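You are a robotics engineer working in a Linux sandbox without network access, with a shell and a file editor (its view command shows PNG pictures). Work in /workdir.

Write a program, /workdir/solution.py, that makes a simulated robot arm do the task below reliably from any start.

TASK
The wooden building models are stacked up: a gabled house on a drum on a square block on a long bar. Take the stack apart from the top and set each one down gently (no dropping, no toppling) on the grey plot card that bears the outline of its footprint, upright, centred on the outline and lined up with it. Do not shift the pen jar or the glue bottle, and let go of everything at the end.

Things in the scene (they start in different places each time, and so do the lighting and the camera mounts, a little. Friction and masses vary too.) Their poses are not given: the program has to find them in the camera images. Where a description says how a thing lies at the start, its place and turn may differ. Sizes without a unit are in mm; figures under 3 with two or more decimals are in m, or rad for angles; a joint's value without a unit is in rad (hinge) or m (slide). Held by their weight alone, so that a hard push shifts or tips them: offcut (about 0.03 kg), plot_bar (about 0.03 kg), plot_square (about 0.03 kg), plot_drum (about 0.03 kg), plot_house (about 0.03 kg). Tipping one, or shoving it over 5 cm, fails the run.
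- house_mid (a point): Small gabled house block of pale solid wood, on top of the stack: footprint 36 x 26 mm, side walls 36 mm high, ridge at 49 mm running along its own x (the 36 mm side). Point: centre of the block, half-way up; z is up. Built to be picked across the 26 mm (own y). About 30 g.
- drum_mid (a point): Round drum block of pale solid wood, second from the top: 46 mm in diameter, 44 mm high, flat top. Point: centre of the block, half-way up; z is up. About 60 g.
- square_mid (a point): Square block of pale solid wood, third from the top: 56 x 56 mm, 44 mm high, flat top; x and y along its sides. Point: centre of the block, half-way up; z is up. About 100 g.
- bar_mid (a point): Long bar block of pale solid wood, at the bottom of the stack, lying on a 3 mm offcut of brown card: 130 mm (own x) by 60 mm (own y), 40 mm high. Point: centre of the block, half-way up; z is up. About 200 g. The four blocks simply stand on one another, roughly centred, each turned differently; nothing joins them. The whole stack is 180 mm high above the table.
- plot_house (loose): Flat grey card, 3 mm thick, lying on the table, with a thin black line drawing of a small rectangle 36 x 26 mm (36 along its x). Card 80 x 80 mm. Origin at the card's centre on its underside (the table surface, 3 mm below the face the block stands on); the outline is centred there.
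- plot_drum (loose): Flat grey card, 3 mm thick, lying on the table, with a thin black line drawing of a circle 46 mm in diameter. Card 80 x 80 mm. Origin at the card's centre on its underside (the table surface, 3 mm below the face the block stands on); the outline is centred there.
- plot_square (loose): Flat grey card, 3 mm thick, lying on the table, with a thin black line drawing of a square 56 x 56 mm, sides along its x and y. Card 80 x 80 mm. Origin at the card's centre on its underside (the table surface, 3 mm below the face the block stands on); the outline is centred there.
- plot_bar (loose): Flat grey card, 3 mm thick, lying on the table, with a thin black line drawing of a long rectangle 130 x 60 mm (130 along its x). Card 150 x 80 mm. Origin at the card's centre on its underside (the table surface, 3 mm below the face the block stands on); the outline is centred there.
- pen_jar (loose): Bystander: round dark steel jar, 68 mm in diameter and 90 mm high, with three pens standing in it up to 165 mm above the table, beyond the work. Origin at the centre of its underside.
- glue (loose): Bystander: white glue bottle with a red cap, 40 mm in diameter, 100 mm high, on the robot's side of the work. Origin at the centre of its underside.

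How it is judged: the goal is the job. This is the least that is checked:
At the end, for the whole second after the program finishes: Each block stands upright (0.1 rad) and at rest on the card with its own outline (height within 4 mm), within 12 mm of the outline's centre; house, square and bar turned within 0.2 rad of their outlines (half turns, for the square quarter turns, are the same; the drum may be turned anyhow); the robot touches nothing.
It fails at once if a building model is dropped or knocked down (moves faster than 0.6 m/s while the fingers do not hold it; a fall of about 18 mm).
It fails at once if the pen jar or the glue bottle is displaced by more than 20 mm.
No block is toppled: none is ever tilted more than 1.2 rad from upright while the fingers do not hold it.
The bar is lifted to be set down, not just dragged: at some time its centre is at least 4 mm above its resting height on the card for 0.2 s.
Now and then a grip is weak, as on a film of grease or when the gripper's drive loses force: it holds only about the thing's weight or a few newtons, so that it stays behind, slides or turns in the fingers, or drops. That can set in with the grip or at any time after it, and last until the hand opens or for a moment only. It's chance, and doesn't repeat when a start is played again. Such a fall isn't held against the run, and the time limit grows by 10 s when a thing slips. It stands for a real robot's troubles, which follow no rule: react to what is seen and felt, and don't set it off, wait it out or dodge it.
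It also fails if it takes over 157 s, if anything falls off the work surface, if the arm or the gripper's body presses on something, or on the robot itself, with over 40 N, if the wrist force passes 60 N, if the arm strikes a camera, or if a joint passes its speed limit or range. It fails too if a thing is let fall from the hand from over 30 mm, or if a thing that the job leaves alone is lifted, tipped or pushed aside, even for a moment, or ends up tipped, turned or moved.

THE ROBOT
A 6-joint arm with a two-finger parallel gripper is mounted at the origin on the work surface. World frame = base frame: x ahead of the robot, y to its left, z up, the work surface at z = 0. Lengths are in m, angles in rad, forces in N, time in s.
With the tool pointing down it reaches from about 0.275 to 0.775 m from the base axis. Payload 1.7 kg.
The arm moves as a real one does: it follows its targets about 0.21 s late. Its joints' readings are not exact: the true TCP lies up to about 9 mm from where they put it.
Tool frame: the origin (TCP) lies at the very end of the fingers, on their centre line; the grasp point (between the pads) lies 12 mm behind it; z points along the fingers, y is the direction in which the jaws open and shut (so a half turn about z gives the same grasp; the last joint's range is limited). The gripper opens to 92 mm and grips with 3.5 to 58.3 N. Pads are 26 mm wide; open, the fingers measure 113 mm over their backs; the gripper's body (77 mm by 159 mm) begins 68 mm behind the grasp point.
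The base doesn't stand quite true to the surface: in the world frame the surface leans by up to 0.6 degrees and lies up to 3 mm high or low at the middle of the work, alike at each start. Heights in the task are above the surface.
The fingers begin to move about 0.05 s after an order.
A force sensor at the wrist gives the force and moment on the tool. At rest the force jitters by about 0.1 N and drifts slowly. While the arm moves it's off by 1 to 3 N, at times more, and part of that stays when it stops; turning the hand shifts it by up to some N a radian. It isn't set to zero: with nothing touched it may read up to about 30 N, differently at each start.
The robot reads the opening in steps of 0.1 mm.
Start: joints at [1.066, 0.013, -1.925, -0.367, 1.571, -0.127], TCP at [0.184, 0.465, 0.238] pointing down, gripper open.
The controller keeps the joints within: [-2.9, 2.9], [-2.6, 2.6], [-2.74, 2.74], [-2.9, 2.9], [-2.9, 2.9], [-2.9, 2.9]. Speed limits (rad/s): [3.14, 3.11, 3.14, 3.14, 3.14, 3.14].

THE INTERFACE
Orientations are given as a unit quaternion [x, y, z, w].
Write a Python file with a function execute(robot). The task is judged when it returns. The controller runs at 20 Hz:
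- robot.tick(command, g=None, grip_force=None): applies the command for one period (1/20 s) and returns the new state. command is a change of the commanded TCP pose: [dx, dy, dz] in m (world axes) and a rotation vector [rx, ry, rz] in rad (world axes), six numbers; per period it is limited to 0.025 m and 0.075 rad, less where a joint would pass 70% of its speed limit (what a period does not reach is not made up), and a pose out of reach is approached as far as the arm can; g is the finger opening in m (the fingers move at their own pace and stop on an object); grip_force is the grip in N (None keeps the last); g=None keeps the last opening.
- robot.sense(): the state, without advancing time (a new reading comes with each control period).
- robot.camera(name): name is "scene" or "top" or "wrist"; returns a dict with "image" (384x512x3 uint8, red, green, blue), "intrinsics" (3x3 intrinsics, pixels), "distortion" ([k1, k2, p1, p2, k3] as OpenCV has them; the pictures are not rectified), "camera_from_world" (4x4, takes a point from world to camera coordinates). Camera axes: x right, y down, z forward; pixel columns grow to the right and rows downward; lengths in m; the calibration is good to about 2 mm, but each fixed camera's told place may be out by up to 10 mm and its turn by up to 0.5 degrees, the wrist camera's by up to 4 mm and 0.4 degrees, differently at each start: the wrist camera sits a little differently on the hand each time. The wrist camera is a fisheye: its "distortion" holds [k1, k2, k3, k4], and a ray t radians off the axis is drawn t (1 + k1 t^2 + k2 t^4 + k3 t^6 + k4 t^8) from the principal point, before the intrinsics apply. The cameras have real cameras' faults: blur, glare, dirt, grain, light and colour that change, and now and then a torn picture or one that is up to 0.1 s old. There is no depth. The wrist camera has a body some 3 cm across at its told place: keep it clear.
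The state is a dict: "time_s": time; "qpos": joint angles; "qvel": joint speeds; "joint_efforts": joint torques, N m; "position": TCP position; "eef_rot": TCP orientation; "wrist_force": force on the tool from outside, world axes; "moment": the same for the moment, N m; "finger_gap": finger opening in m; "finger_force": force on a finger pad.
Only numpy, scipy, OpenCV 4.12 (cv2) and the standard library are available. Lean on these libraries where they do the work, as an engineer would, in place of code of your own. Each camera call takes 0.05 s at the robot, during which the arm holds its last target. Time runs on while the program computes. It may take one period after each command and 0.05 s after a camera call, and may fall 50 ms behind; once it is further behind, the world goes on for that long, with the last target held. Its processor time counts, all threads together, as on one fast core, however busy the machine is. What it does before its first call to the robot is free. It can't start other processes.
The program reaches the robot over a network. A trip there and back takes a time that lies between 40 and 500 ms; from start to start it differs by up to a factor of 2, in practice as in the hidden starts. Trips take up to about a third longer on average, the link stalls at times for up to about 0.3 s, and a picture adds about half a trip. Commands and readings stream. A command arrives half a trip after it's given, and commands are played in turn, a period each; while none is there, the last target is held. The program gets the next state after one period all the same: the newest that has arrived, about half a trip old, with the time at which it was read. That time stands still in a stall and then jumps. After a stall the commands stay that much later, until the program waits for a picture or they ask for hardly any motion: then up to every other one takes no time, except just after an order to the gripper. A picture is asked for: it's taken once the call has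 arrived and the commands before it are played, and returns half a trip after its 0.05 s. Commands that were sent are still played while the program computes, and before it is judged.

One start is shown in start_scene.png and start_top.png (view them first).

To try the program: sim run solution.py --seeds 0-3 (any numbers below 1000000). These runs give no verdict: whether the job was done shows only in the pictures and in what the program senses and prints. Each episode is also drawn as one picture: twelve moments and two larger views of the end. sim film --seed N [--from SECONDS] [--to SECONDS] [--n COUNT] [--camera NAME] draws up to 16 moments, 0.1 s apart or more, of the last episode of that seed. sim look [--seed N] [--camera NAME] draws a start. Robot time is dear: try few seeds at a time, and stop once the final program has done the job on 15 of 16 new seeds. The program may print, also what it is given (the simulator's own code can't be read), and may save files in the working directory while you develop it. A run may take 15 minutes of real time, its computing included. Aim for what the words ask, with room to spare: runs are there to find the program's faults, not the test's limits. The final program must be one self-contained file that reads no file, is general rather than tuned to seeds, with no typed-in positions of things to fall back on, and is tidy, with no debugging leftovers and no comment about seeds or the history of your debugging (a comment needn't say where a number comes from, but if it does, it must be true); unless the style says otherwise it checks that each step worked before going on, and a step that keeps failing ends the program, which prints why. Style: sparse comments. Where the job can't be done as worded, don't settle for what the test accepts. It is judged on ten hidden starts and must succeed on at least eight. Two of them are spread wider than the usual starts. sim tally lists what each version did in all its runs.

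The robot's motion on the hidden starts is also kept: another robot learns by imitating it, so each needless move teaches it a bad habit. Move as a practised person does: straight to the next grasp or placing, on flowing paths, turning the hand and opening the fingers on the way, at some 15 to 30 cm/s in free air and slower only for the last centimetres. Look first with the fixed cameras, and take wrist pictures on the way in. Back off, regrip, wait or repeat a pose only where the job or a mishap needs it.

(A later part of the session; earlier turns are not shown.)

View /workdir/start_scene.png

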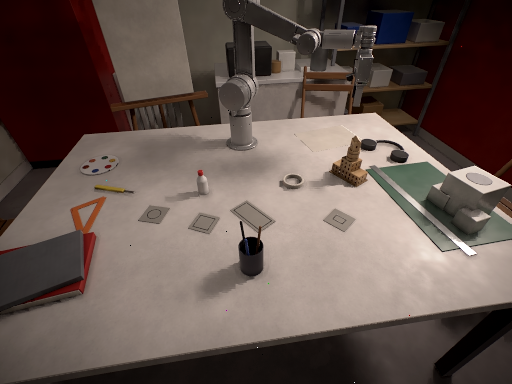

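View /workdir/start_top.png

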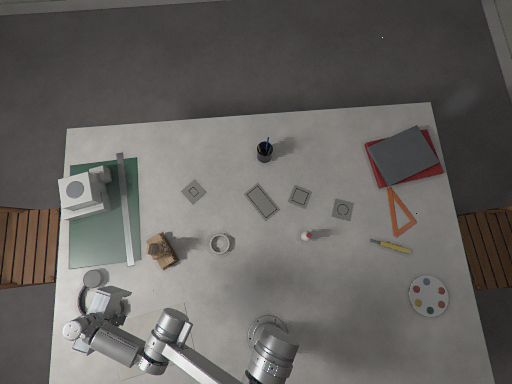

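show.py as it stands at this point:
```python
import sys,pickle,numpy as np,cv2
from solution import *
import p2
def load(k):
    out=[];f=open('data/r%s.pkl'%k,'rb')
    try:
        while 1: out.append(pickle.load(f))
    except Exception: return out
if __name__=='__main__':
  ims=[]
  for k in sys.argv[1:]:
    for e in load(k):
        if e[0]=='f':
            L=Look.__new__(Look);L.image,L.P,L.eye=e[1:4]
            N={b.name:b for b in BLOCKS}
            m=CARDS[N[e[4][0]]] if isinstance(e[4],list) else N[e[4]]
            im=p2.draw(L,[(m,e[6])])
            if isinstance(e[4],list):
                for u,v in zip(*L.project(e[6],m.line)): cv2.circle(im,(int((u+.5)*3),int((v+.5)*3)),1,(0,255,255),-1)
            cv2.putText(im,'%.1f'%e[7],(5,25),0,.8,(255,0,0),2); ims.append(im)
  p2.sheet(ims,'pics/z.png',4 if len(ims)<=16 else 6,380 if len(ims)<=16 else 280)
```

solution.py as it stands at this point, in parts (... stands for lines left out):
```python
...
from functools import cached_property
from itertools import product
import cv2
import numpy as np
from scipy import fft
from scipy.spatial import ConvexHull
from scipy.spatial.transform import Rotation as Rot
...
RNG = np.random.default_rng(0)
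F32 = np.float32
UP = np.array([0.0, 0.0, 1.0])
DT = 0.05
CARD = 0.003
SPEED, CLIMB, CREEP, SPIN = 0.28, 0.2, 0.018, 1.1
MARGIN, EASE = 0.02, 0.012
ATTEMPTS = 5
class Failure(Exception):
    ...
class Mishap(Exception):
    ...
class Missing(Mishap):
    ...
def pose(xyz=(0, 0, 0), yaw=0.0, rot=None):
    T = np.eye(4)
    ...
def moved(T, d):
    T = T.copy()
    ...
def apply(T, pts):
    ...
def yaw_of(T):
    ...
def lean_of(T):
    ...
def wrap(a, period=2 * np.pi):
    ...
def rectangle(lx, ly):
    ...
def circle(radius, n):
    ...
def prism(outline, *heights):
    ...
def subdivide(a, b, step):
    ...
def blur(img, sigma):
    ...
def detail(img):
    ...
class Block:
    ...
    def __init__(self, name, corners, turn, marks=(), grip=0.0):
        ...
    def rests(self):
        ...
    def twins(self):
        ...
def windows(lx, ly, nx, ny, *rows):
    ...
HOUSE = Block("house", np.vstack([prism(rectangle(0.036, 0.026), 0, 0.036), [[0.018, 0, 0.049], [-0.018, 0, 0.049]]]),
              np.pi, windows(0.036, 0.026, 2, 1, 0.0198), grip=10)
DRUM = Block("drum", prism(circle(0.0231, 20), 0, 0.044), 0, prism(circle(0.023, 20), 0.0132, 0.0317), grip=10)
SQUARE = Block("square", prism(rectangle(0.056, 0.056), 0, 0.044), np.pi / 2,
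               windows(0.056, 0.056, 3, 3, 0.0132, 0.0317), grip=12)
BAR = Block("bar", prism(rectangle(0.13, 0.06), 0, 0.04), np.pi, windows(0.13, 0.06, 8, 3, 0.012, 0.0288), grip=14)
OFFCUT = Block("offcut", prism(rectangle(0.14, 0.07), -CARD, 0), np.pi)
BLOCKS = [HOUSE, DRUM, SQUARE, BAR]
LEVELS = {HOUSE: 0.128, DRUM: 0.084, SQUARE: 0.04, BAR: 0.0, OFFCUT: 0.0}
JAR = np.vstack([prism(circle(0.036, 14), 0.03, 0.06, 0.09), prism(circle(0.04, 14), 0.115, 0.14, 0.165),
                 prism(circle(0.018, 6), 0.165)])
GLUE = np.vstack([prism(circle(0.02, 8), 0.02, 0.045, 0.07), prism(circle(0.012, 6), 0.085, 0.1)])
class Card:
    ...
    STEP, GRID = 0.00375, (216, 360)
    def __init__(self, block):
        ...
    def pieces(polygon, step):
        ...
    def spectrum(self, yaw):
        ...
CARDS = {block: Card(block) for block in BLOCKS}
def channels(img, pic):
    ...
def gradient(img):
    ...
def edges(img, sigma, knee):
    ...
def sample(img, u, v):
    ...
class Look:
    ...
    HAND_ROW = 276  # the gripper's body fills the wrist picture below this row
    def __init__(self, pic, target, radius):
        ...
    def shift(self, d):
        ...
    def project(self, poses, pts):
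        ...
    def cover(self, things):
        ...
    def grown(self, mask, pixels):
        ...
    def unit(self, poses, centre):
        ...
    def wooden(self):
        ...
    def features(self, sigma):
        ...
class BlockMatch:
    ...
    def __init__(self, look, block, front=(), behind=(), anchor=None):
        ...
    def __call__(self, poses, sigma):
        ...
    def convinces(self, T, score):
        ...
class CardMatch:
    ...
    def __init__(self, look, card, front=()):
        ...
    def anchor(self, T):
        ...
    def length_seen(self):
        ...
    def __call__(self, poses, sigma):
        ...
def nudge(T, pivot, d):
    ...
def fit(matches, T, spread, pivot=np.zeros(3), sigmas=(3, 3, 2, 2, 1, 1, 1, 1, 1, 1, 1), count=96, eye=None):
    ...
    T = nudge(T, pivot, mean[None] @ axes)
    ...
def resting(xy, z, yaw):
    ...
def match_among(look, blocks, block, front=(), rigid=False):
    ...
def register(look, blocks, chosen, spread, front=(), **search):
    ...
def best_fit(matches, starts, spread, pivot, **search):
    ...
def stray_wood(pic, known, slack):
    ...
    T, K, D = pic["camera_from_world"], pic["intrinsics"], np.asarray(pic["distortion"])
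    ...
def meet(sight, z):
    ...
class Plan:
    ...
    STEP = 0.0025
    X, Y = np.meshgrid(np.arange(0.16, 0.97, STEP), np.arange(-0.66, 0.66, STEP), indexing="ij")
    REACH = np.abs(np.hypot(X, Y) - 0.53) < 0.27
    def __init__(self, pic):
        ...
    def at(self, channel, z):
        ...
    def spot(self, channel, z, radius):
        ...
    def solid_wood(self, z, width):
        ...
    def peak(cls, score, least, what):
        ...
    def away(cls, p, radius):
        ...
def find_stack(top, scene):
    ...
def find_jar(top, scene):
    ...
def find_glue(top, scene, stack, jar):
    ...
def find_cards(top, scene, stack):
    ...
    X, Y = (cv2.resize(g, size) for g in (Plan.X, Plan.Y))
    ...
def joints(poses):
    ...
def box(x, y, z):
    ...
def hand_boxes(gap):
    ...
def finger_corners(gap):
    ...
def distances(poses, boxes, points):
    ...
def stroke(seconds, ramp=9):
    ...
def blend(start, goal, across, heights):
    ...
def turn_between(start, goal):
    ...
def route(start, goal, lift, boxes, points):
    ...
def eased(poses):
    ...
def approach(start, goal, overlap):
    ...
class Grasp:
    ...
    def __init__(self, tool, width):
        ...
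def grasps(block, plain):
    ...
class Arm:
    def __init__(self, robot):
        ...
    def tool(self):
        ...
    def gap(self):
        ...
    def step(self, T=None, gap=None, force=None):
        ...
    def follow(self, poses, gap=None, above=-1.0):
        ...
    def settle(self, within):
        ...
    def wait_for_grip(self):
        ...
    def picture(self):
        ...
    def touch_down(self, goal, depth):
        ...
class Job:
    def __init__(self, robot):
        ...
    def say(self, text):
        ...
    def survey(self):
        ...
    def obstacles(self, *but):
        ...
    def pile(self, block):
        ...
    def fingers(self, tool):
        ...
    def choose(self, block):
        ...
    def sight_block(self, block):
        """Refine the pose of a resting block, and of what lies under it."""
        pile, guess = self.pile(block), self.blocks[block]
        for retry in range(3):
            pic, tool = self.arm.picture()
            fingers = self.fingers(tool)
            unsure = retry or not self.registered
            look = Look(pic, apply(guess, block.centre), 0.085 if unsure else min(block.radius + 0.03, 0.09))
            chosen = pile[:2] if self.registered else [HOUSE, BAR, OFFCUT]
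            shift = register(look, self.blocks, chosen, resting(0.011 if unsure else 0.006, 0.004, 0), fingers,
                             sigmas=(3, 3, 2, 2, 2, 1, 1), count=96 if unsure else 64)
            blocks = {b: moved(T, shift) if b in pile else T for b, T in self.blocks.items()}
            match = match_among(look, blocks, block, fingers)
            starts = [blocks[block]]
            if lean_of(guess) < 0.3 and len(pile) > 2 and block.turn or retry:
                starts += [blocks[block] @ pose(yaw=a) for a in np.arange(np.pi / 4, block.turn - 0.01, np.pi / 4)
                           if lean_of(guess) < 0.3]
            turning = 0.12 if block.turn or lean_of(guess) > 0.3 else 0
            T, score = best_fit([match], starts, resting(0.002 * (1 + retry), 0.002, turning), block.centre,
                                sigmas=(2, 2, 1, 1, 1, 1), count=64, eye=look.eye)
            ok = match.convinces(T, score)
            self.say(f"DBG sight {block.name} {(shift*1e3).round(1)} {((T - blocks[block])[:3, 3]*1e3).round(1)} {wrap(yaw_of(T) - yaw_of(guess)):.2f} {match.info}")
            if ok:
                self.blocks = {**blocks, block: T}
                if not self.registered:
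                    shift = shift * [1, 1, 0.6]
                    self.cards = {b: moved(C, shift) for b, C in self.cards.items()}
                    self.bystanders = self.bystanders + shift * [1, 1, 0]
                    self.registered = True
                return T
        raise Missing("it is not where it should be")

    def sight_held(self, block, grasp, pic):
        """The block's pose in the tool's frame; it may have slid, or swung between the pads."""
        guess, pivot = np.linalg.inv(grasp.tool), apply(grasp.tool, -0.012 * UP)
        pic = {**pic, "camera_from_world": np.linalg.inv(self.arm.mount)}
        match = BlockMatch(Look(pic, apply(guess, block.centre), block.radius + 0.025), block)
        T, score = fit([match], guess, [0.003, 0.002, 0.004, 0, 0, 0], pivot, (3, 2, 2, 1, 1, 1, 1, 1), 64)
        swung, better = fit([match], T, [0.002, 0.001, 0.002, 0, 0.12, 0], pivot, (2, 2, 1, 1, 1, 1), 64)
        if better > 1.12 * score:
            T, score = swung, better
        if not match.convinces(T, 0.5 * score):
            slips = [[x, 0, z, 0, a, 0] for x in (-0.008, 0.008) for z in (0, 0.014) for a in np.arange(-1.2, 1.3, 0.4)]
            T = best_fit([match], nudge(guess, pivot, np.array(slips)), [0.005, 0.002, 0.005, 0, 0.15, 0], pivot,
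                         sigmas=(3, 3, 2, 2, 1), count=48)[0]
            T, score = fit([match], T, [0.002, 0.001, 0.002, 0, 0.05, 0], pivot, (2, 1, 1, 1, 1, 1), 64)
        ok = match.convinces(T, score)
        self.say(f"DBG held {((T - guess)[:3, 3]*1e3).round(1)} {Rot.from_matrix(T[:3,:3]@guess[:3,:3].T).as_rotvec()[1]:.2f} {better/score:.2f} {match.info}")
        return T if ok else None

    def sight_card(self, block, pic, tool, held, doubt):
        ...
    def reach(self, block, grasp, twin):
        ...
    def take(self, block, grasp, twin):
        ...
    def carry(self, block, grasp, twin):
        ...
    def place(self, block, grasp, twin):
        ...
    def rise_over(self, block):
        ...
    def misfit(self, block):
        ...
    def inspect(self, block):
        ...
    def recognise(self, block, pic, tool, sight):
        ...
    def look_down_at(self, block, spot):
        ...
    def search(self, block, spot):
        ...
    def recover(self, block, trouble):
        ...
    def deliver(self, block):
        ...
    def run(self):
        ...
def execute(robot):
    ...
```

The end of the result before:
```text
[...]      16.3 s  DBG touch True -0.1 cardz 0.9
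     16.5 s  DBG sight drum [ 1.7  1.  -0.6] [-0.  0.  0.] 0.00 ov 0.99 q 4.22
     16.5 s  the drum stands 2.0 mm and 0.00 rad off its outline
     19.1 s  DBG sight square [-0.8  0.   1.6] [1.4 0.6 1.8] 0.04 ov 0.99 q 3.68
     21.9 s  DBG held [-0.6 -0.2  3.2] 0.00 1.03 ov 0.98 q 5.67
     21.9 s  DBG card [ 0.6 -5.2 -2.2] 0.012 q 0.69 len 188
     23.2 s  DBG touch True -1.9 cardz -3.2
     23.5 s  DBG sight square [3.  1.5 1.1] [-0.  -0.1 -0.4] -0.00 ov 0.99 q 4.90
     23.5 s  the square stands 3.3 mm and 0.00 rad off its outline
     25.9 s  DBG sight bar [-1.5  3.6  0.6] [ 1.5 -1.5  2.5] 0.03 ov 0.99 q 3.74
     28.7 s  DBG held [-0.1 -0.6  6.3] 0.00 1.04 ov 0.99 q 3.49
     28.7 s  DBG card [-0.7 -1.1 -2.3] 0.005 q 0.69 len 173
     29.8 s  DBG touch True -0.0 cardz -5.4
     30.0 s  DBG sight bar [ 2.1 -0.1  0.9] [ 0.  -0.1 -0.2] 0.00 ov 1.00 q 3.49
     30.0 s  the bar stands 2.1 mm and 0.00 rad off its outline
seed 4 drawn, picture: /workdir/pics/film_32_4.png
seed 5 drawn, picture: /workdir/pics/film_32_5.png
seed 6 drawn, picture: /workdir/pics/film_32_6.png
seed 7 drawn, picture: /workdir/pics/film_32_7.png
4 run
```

```bash
cd /workdir; cat > t12.py <<'E'
import sys,time,copy
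from show import *
np.set_printoptions(precision=1,suppress=True,linewidth=220)
N={b.name:b for b in BLOCKS}
S=[]
for k in sys.argv[1:]:
  mount=None;pend=None;prev=None
  for e in load(k):
    if e[0]=='p' and e[1]=='wrist':
        pic=e[2];s=e[3]
        if mount is None: mount=np.linalg.inv(pic['camera_from_world']@pose(s['position'],rot=Rot.from_quat(s['eef_rot'])))
    if e[0]=='f' and isinstance(e[4],list): pend=(N[e[4][0]],pic,mount,held,e[6],s['finger_gap'])
    elif e[0]=='f': held=e[5]
    if e[0]=='t':
        if pend and e[2] is not None:
            st=prev; T=pose(st['position'],rot=Rot.from_quat(st['eef_rot']))
            S.append((*pend,T)); pend=None
        prev=e[3]
ims=[]
for b in BLOCKS:
  for mode in (0,1):
    o=[]
    for bb,pic,mount,held,card,gap,T in S:
        if bb is not b: continue
        L=Look({**pic,'camera_from_world':np.linalg.inv(mount)},apply(held,b.centre),b.radius+.025)
        fr=[(prism(rectangle(0.028, 0.011) + [0, s * (gap / 2 + 0.0055)], -0.08, 0),np.eye(4)) for s in (1,)]
        m=BlockMatch(L,b,fr if mode else [],anchor=held if mode else None)
        H,sc=fit([m],held,[.003,.002,.004,0,0,0],b.centre,eye=L.eye)
        o.append([(T@H)[2,3],card[2,3],H[2,3]])
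        if b is HOUSE and mode: ims.append(p2.draw(L,[(b,H)],5))
    o=np.array(o)*1e3; print(b.name,mode,'contact',o[:,0],'card',o[:,1],'held',o[:,2],(o[:,0]-o[:,1]).mean().round(1))
p2.sheet(ims,'pics/z.png',2,700)
E
python3 t12.py 06218477 01176802 02713133 01472401
```

View /workdir/pics/z.png

```text
house 0 contact [-10.8  -9.8  -6.2  -9.6] card [-1.5 -2.5  2.4 -3. ] held [24.4 18.7 18.5 19.9] -8.0
house 1 contact [-7.4 -7.4 -3.9 -5.3] card [-1.5 -2.5  2.4 -3. ] held [21.  16.3 16.3 15.6] -4.9
drum 0 contact [-5.6 -4.4 -2.   1.3] card [-7.9 -1.9  1.   1. ] held [22.8 19.  15.3 11.2] -0.8
drum 1 contact [-5.4 -4.3 -1.7  1.3] card [-7.9 -1.9  1.   1. ] held [22.6 18.8 15.  11.2] -0.6
square 0 contact [-10.8  -7.1  -0.6  -3.1] card [-7.7 -4.2 -0.1 -1.3] held [20.8 18.4 13.7 17.1] -2.1
square 1 contact [-8.9 -5.8 -0.2 -2.1] card [-7.7 -4.2 -0.1 -1.3] held [18.9 17.2 13.3 16.1] -0.9
bar 0 contact [-8.5 -8.2 -5.  -5.4] card [-11.2  -7.3  -3.   -5.4] held [17.8 16.1 14.2 20.3] -0.1
bar 1 contact [-8.6 -9.4 -5.2 -5.7] card [-11.2  -7.3  -3.   -5.4] held [17.8 17.4 14.4 20.6] -0.5
```

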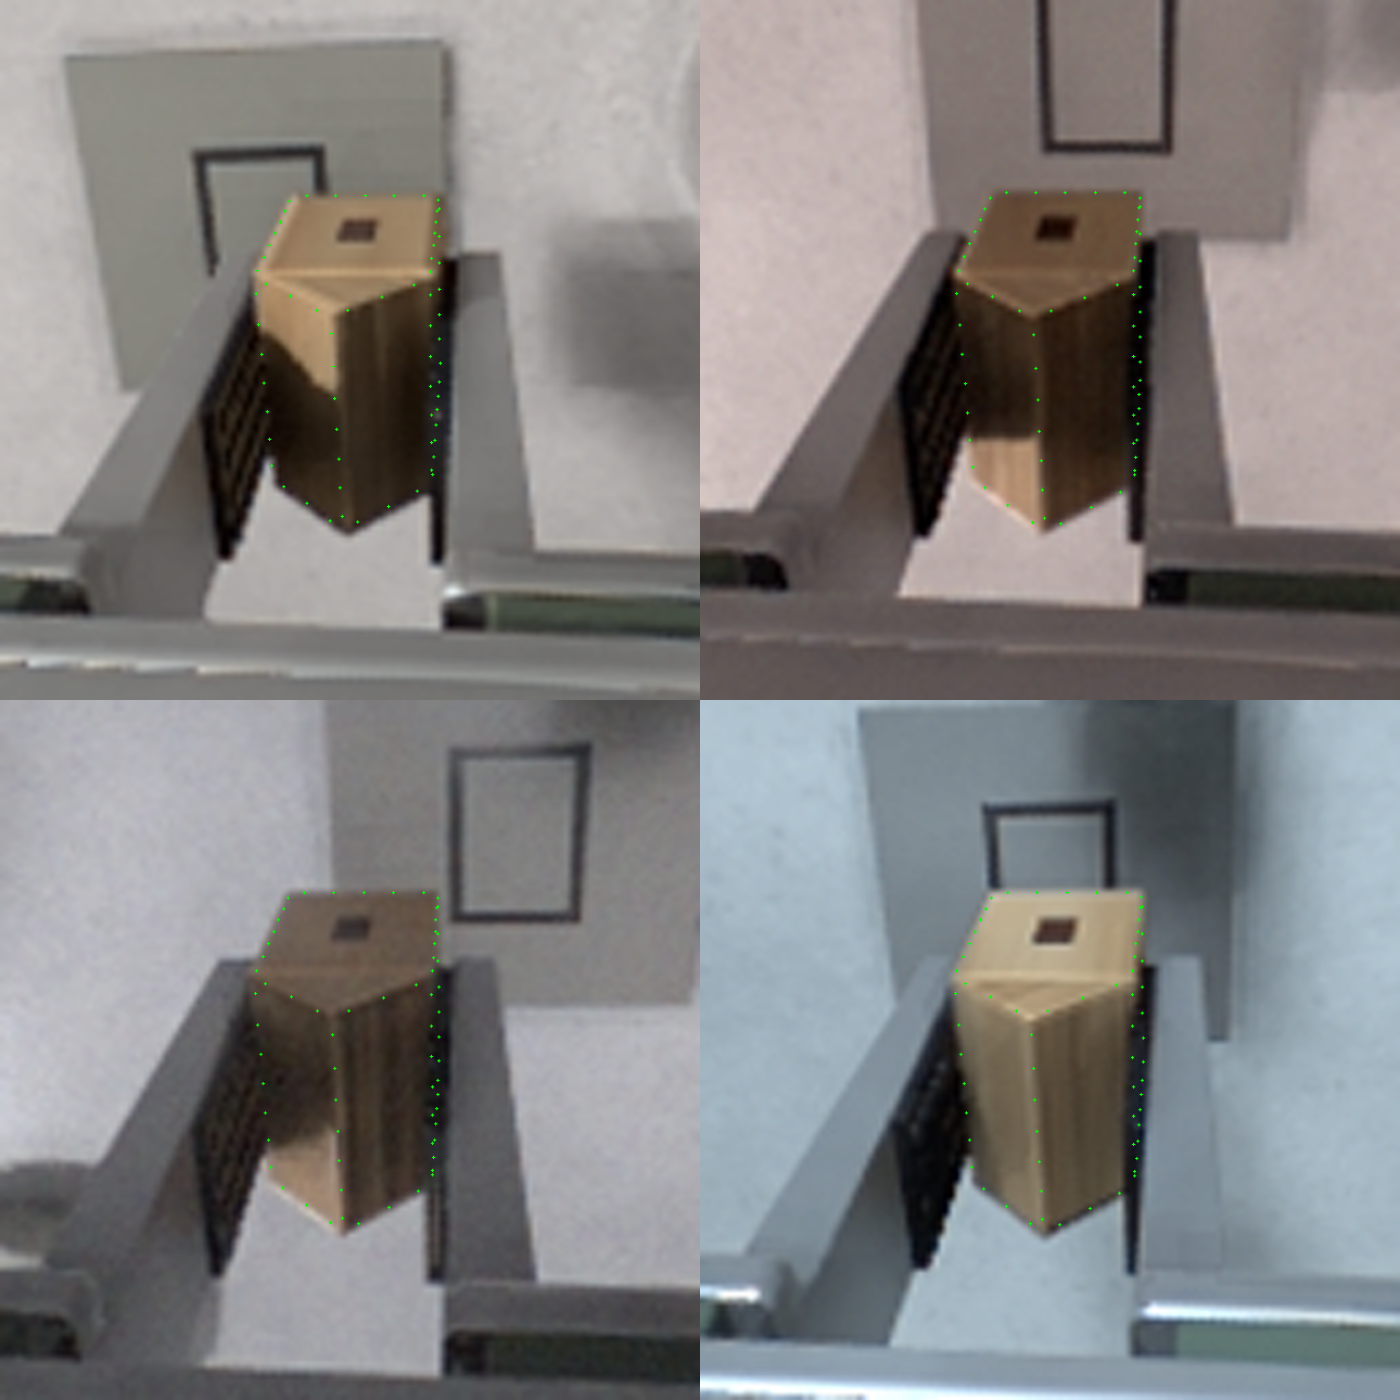

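```bash
cd /workdir; python3 - <<'E'
s=open('solution.py').read()
s=s.replace('''        match = BlockMatch(Look(pic, apply(guess, block.centre), block.radius + 0.025), block)
''','''        look = Look(pic, apply(guess, block.centre), block.radius + 0.025)
        near_finger = (finger_corners(grasp.width + 0.003)[1], np.eye(4))
        match = BlockMatch(look, block, [near_finger], anchor=guess)
''')
s=s.replace("(3, 2, 2, 1, 1, 1, 1, 1), 64)","(3, 2, 2, 1, 1, 1, 1, 1), 64, look.eye)")
s=s.replace('''            slips = [[''','''            match = BlockMatch(look, block, [near_finger])
            slips = [[''')
s=s.replace("resting(0.002 * (1 + retry), 0.002, turning)","resting(0.0025 * (1 + retry), 0.003, turning)")
open('solution.py','w').write(s)
E
cat > inject.txt <<'E'

# faults: key -> {grip number: (kind, parameter)}
FAULTS={'00120664':{1:('stay',0),3:('stay',0),6:('drop',22)},'02722939':{1:('drop',24)},'01786593':{2:('drop',30)},'04105340':{3:('drop',25)}}
_tick=_Rec.tick
def tick(s,c,g=None,f=None):
    if not hasattr(s,'n'): s.n=0;s.k=999;s.fault=None
    if g==0.0: s.n+=1;s.k=0;s.fault=FAULTS.get(s.key,{}).get(s.n);s.z=s.r.sense()['position'][2]
    elif g is not None: s.fault=None
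    s.k+=1
    if s.fault:
        st=s.r.sense()
        if s.fault[0]=='stay':
            if st['finger_force']>1 and np.any(c[:3]) and not getattr(s,'o',0): g=st['finger_gap']+.002; s.o=1; print('inject stay')
            elif getattr(s,'o',0) and st['position'][2]>s.z+.02 and np.hypot(*c[:2])>0: g=0.0;s.o=0;s.fault=None
        if s.fault and s.fault[0]=='drop':
            if s.k==s.fault[1]: g=st['finger_gap']+.006; print('inject drop at',st['position'])
            if s.k==s.fault[1]+4: g=0.0; s.fault=None
    return _tick(s,c,g,f)
_Rec.tick=tick
E
sed -i "s/1:('stay',0),3:('stay',0),6:('drop',22)/4:('drop',20)/" inject.txt
cat solution.py wrap.txt inject.txt > dev.py; sim run dev.py --seeds 8-9 | grep -v 'DBG card\|DBG touch'
```

```text
seed 8: ran (42.45 s, 0.23 s of it while the program computed)
  peaks (forces smoothed over 0.04 s; joint_speed as a share of its limit): {'wrist_N': 41.69, 'joint_speed': 0.39}
  printed:
    key 00120664
      2.0 s  DBG sight house [-9.5  0.9 -3.4] [ 0.8 -0.3 -0.9] -0.09 ov 0.99 q 2.87
      7.4 s  DBG held [-0.3 -0.7  1.6] 0.00 1.00 ov 0.96 q 3.09
      9.0 s  DBG sight house [-2.4  0.1 -6.3] [ 1.3 -0.4  1. ] -0.08 ov 0.96 q 3.11
      9.0 s  the house stands 1.2 mm and 0.08 rad off its outline
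     13.1 s  DBG sight drum [ 1.4 -0.2  1. ] [0.1 0.  0.2] 0.00 ov 0.99 q 2.48
     17.4 s  DBG held [-1.  -0.8  3.2] 0.00 1.02 ov 0.97 q 3.57
     18.9 s  DBG sight drum [ 3.1 -1.3  0.6] [-0.   0.  -0.1] 0.00 ov 0.98 q 4.17
     18.9 s  the drum stands 3.3 mm and 0.00 rad off its outline
     22.3 s  DBG sight square [-1.  -0.  -0.1] [0.4 0.1 0.1] 0.05 ov 0.99 q 4.20
     25.2 s  DBG held [-0.6 -0.3  1.3] 0.00 1.00 ov 0.99 q 3.94
     26.5 s  DBG sight square [ 1.7  1.1 -0. ] [-0.3 -0.5 -2.2] -0.03 ov 1.00 q 5.11
     26.5 s  the square stands 1.5 mm and 0.03 rad off its outline
     28.4 s  DBG sight bar [0.2 0.8 1. ] [-0.2 -0.3  0.5] 0.00 ov 0.99 q 3.61
    inject drop at [0.32737578 0.31702244 0.0509759 ]
     30.9 s  bar: it slipped out of the fingers
     32.6 s  DBG rest -0.003 0.0 235 ov 0.99 q 4.13
     32.6 s  DBG rest -0.003 1.6 120 ov 0.84 q 2.10
     32.6 s  DBG rest -0.003 1.6 102 ov 0.91 q 1.78
     32.6 s  found the bar upright
     33.8 s  DBG sight bar [-1.   0.3 -0.5] [-1.2 -0.  -1.7] 0.00 ov 0.99 q 4.10
     34.7 s  bar: the fingers closed to 90 mm
     36.0 s  DBG sight bar [-0.1  0.2 -0.5] [-0.1 -0.  -0.3] -0.00 ov 0.98 q 3.93
     38.9 s  DBG held [ 1.6 -0.7  0.5] -0.05 1.00 ov 0.99 q 2.77
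     40.2 s  DBG sight bar [ 2.  -0.3 -0.6] [ 0.   0.2 -0.7] -0.00 ov 0.99 q 3.74
     40.2 s  the bar stands 2.1 mm and 0.00 rad off its outline
seed 9: ran (9.58 s, 0.24 s of it while the program computed)
  peaks (forces smoothed over 0.04 s; joint_speed as a share of its limit): {'wrist_N': 5.98, 'joint_speed': 0.36}
  printed:
    key 02722939
      3.6 s  DBG sight house [ -5.2  -2.7 -10.3] [0.6 0.6 1.8] -0.02 ov 0.99 q 2.92
    inject drop at [0.57640413 0.04030011 0.16228429]
      6.4 s  house: it slipped out of the fingers
      8.2 s  DBG rest -0.006 0.0 86 ov 0.96 q 3.55
      8.2 s  DBG rest -0.006 1.6 32 ov 0.79 q 1.30
      8.2 s  DBG rest -0.006 1.6 107 ov 0.99 q 4.39
      8.2 s  found the house on its side
    stopped: the house cannot be taken as it lies
seed 8 drawn, picture: /workdir/pics/film_34_8.png
seed 9 drawn, picture: /workdir/pics/film_34_9.png
2 run
```

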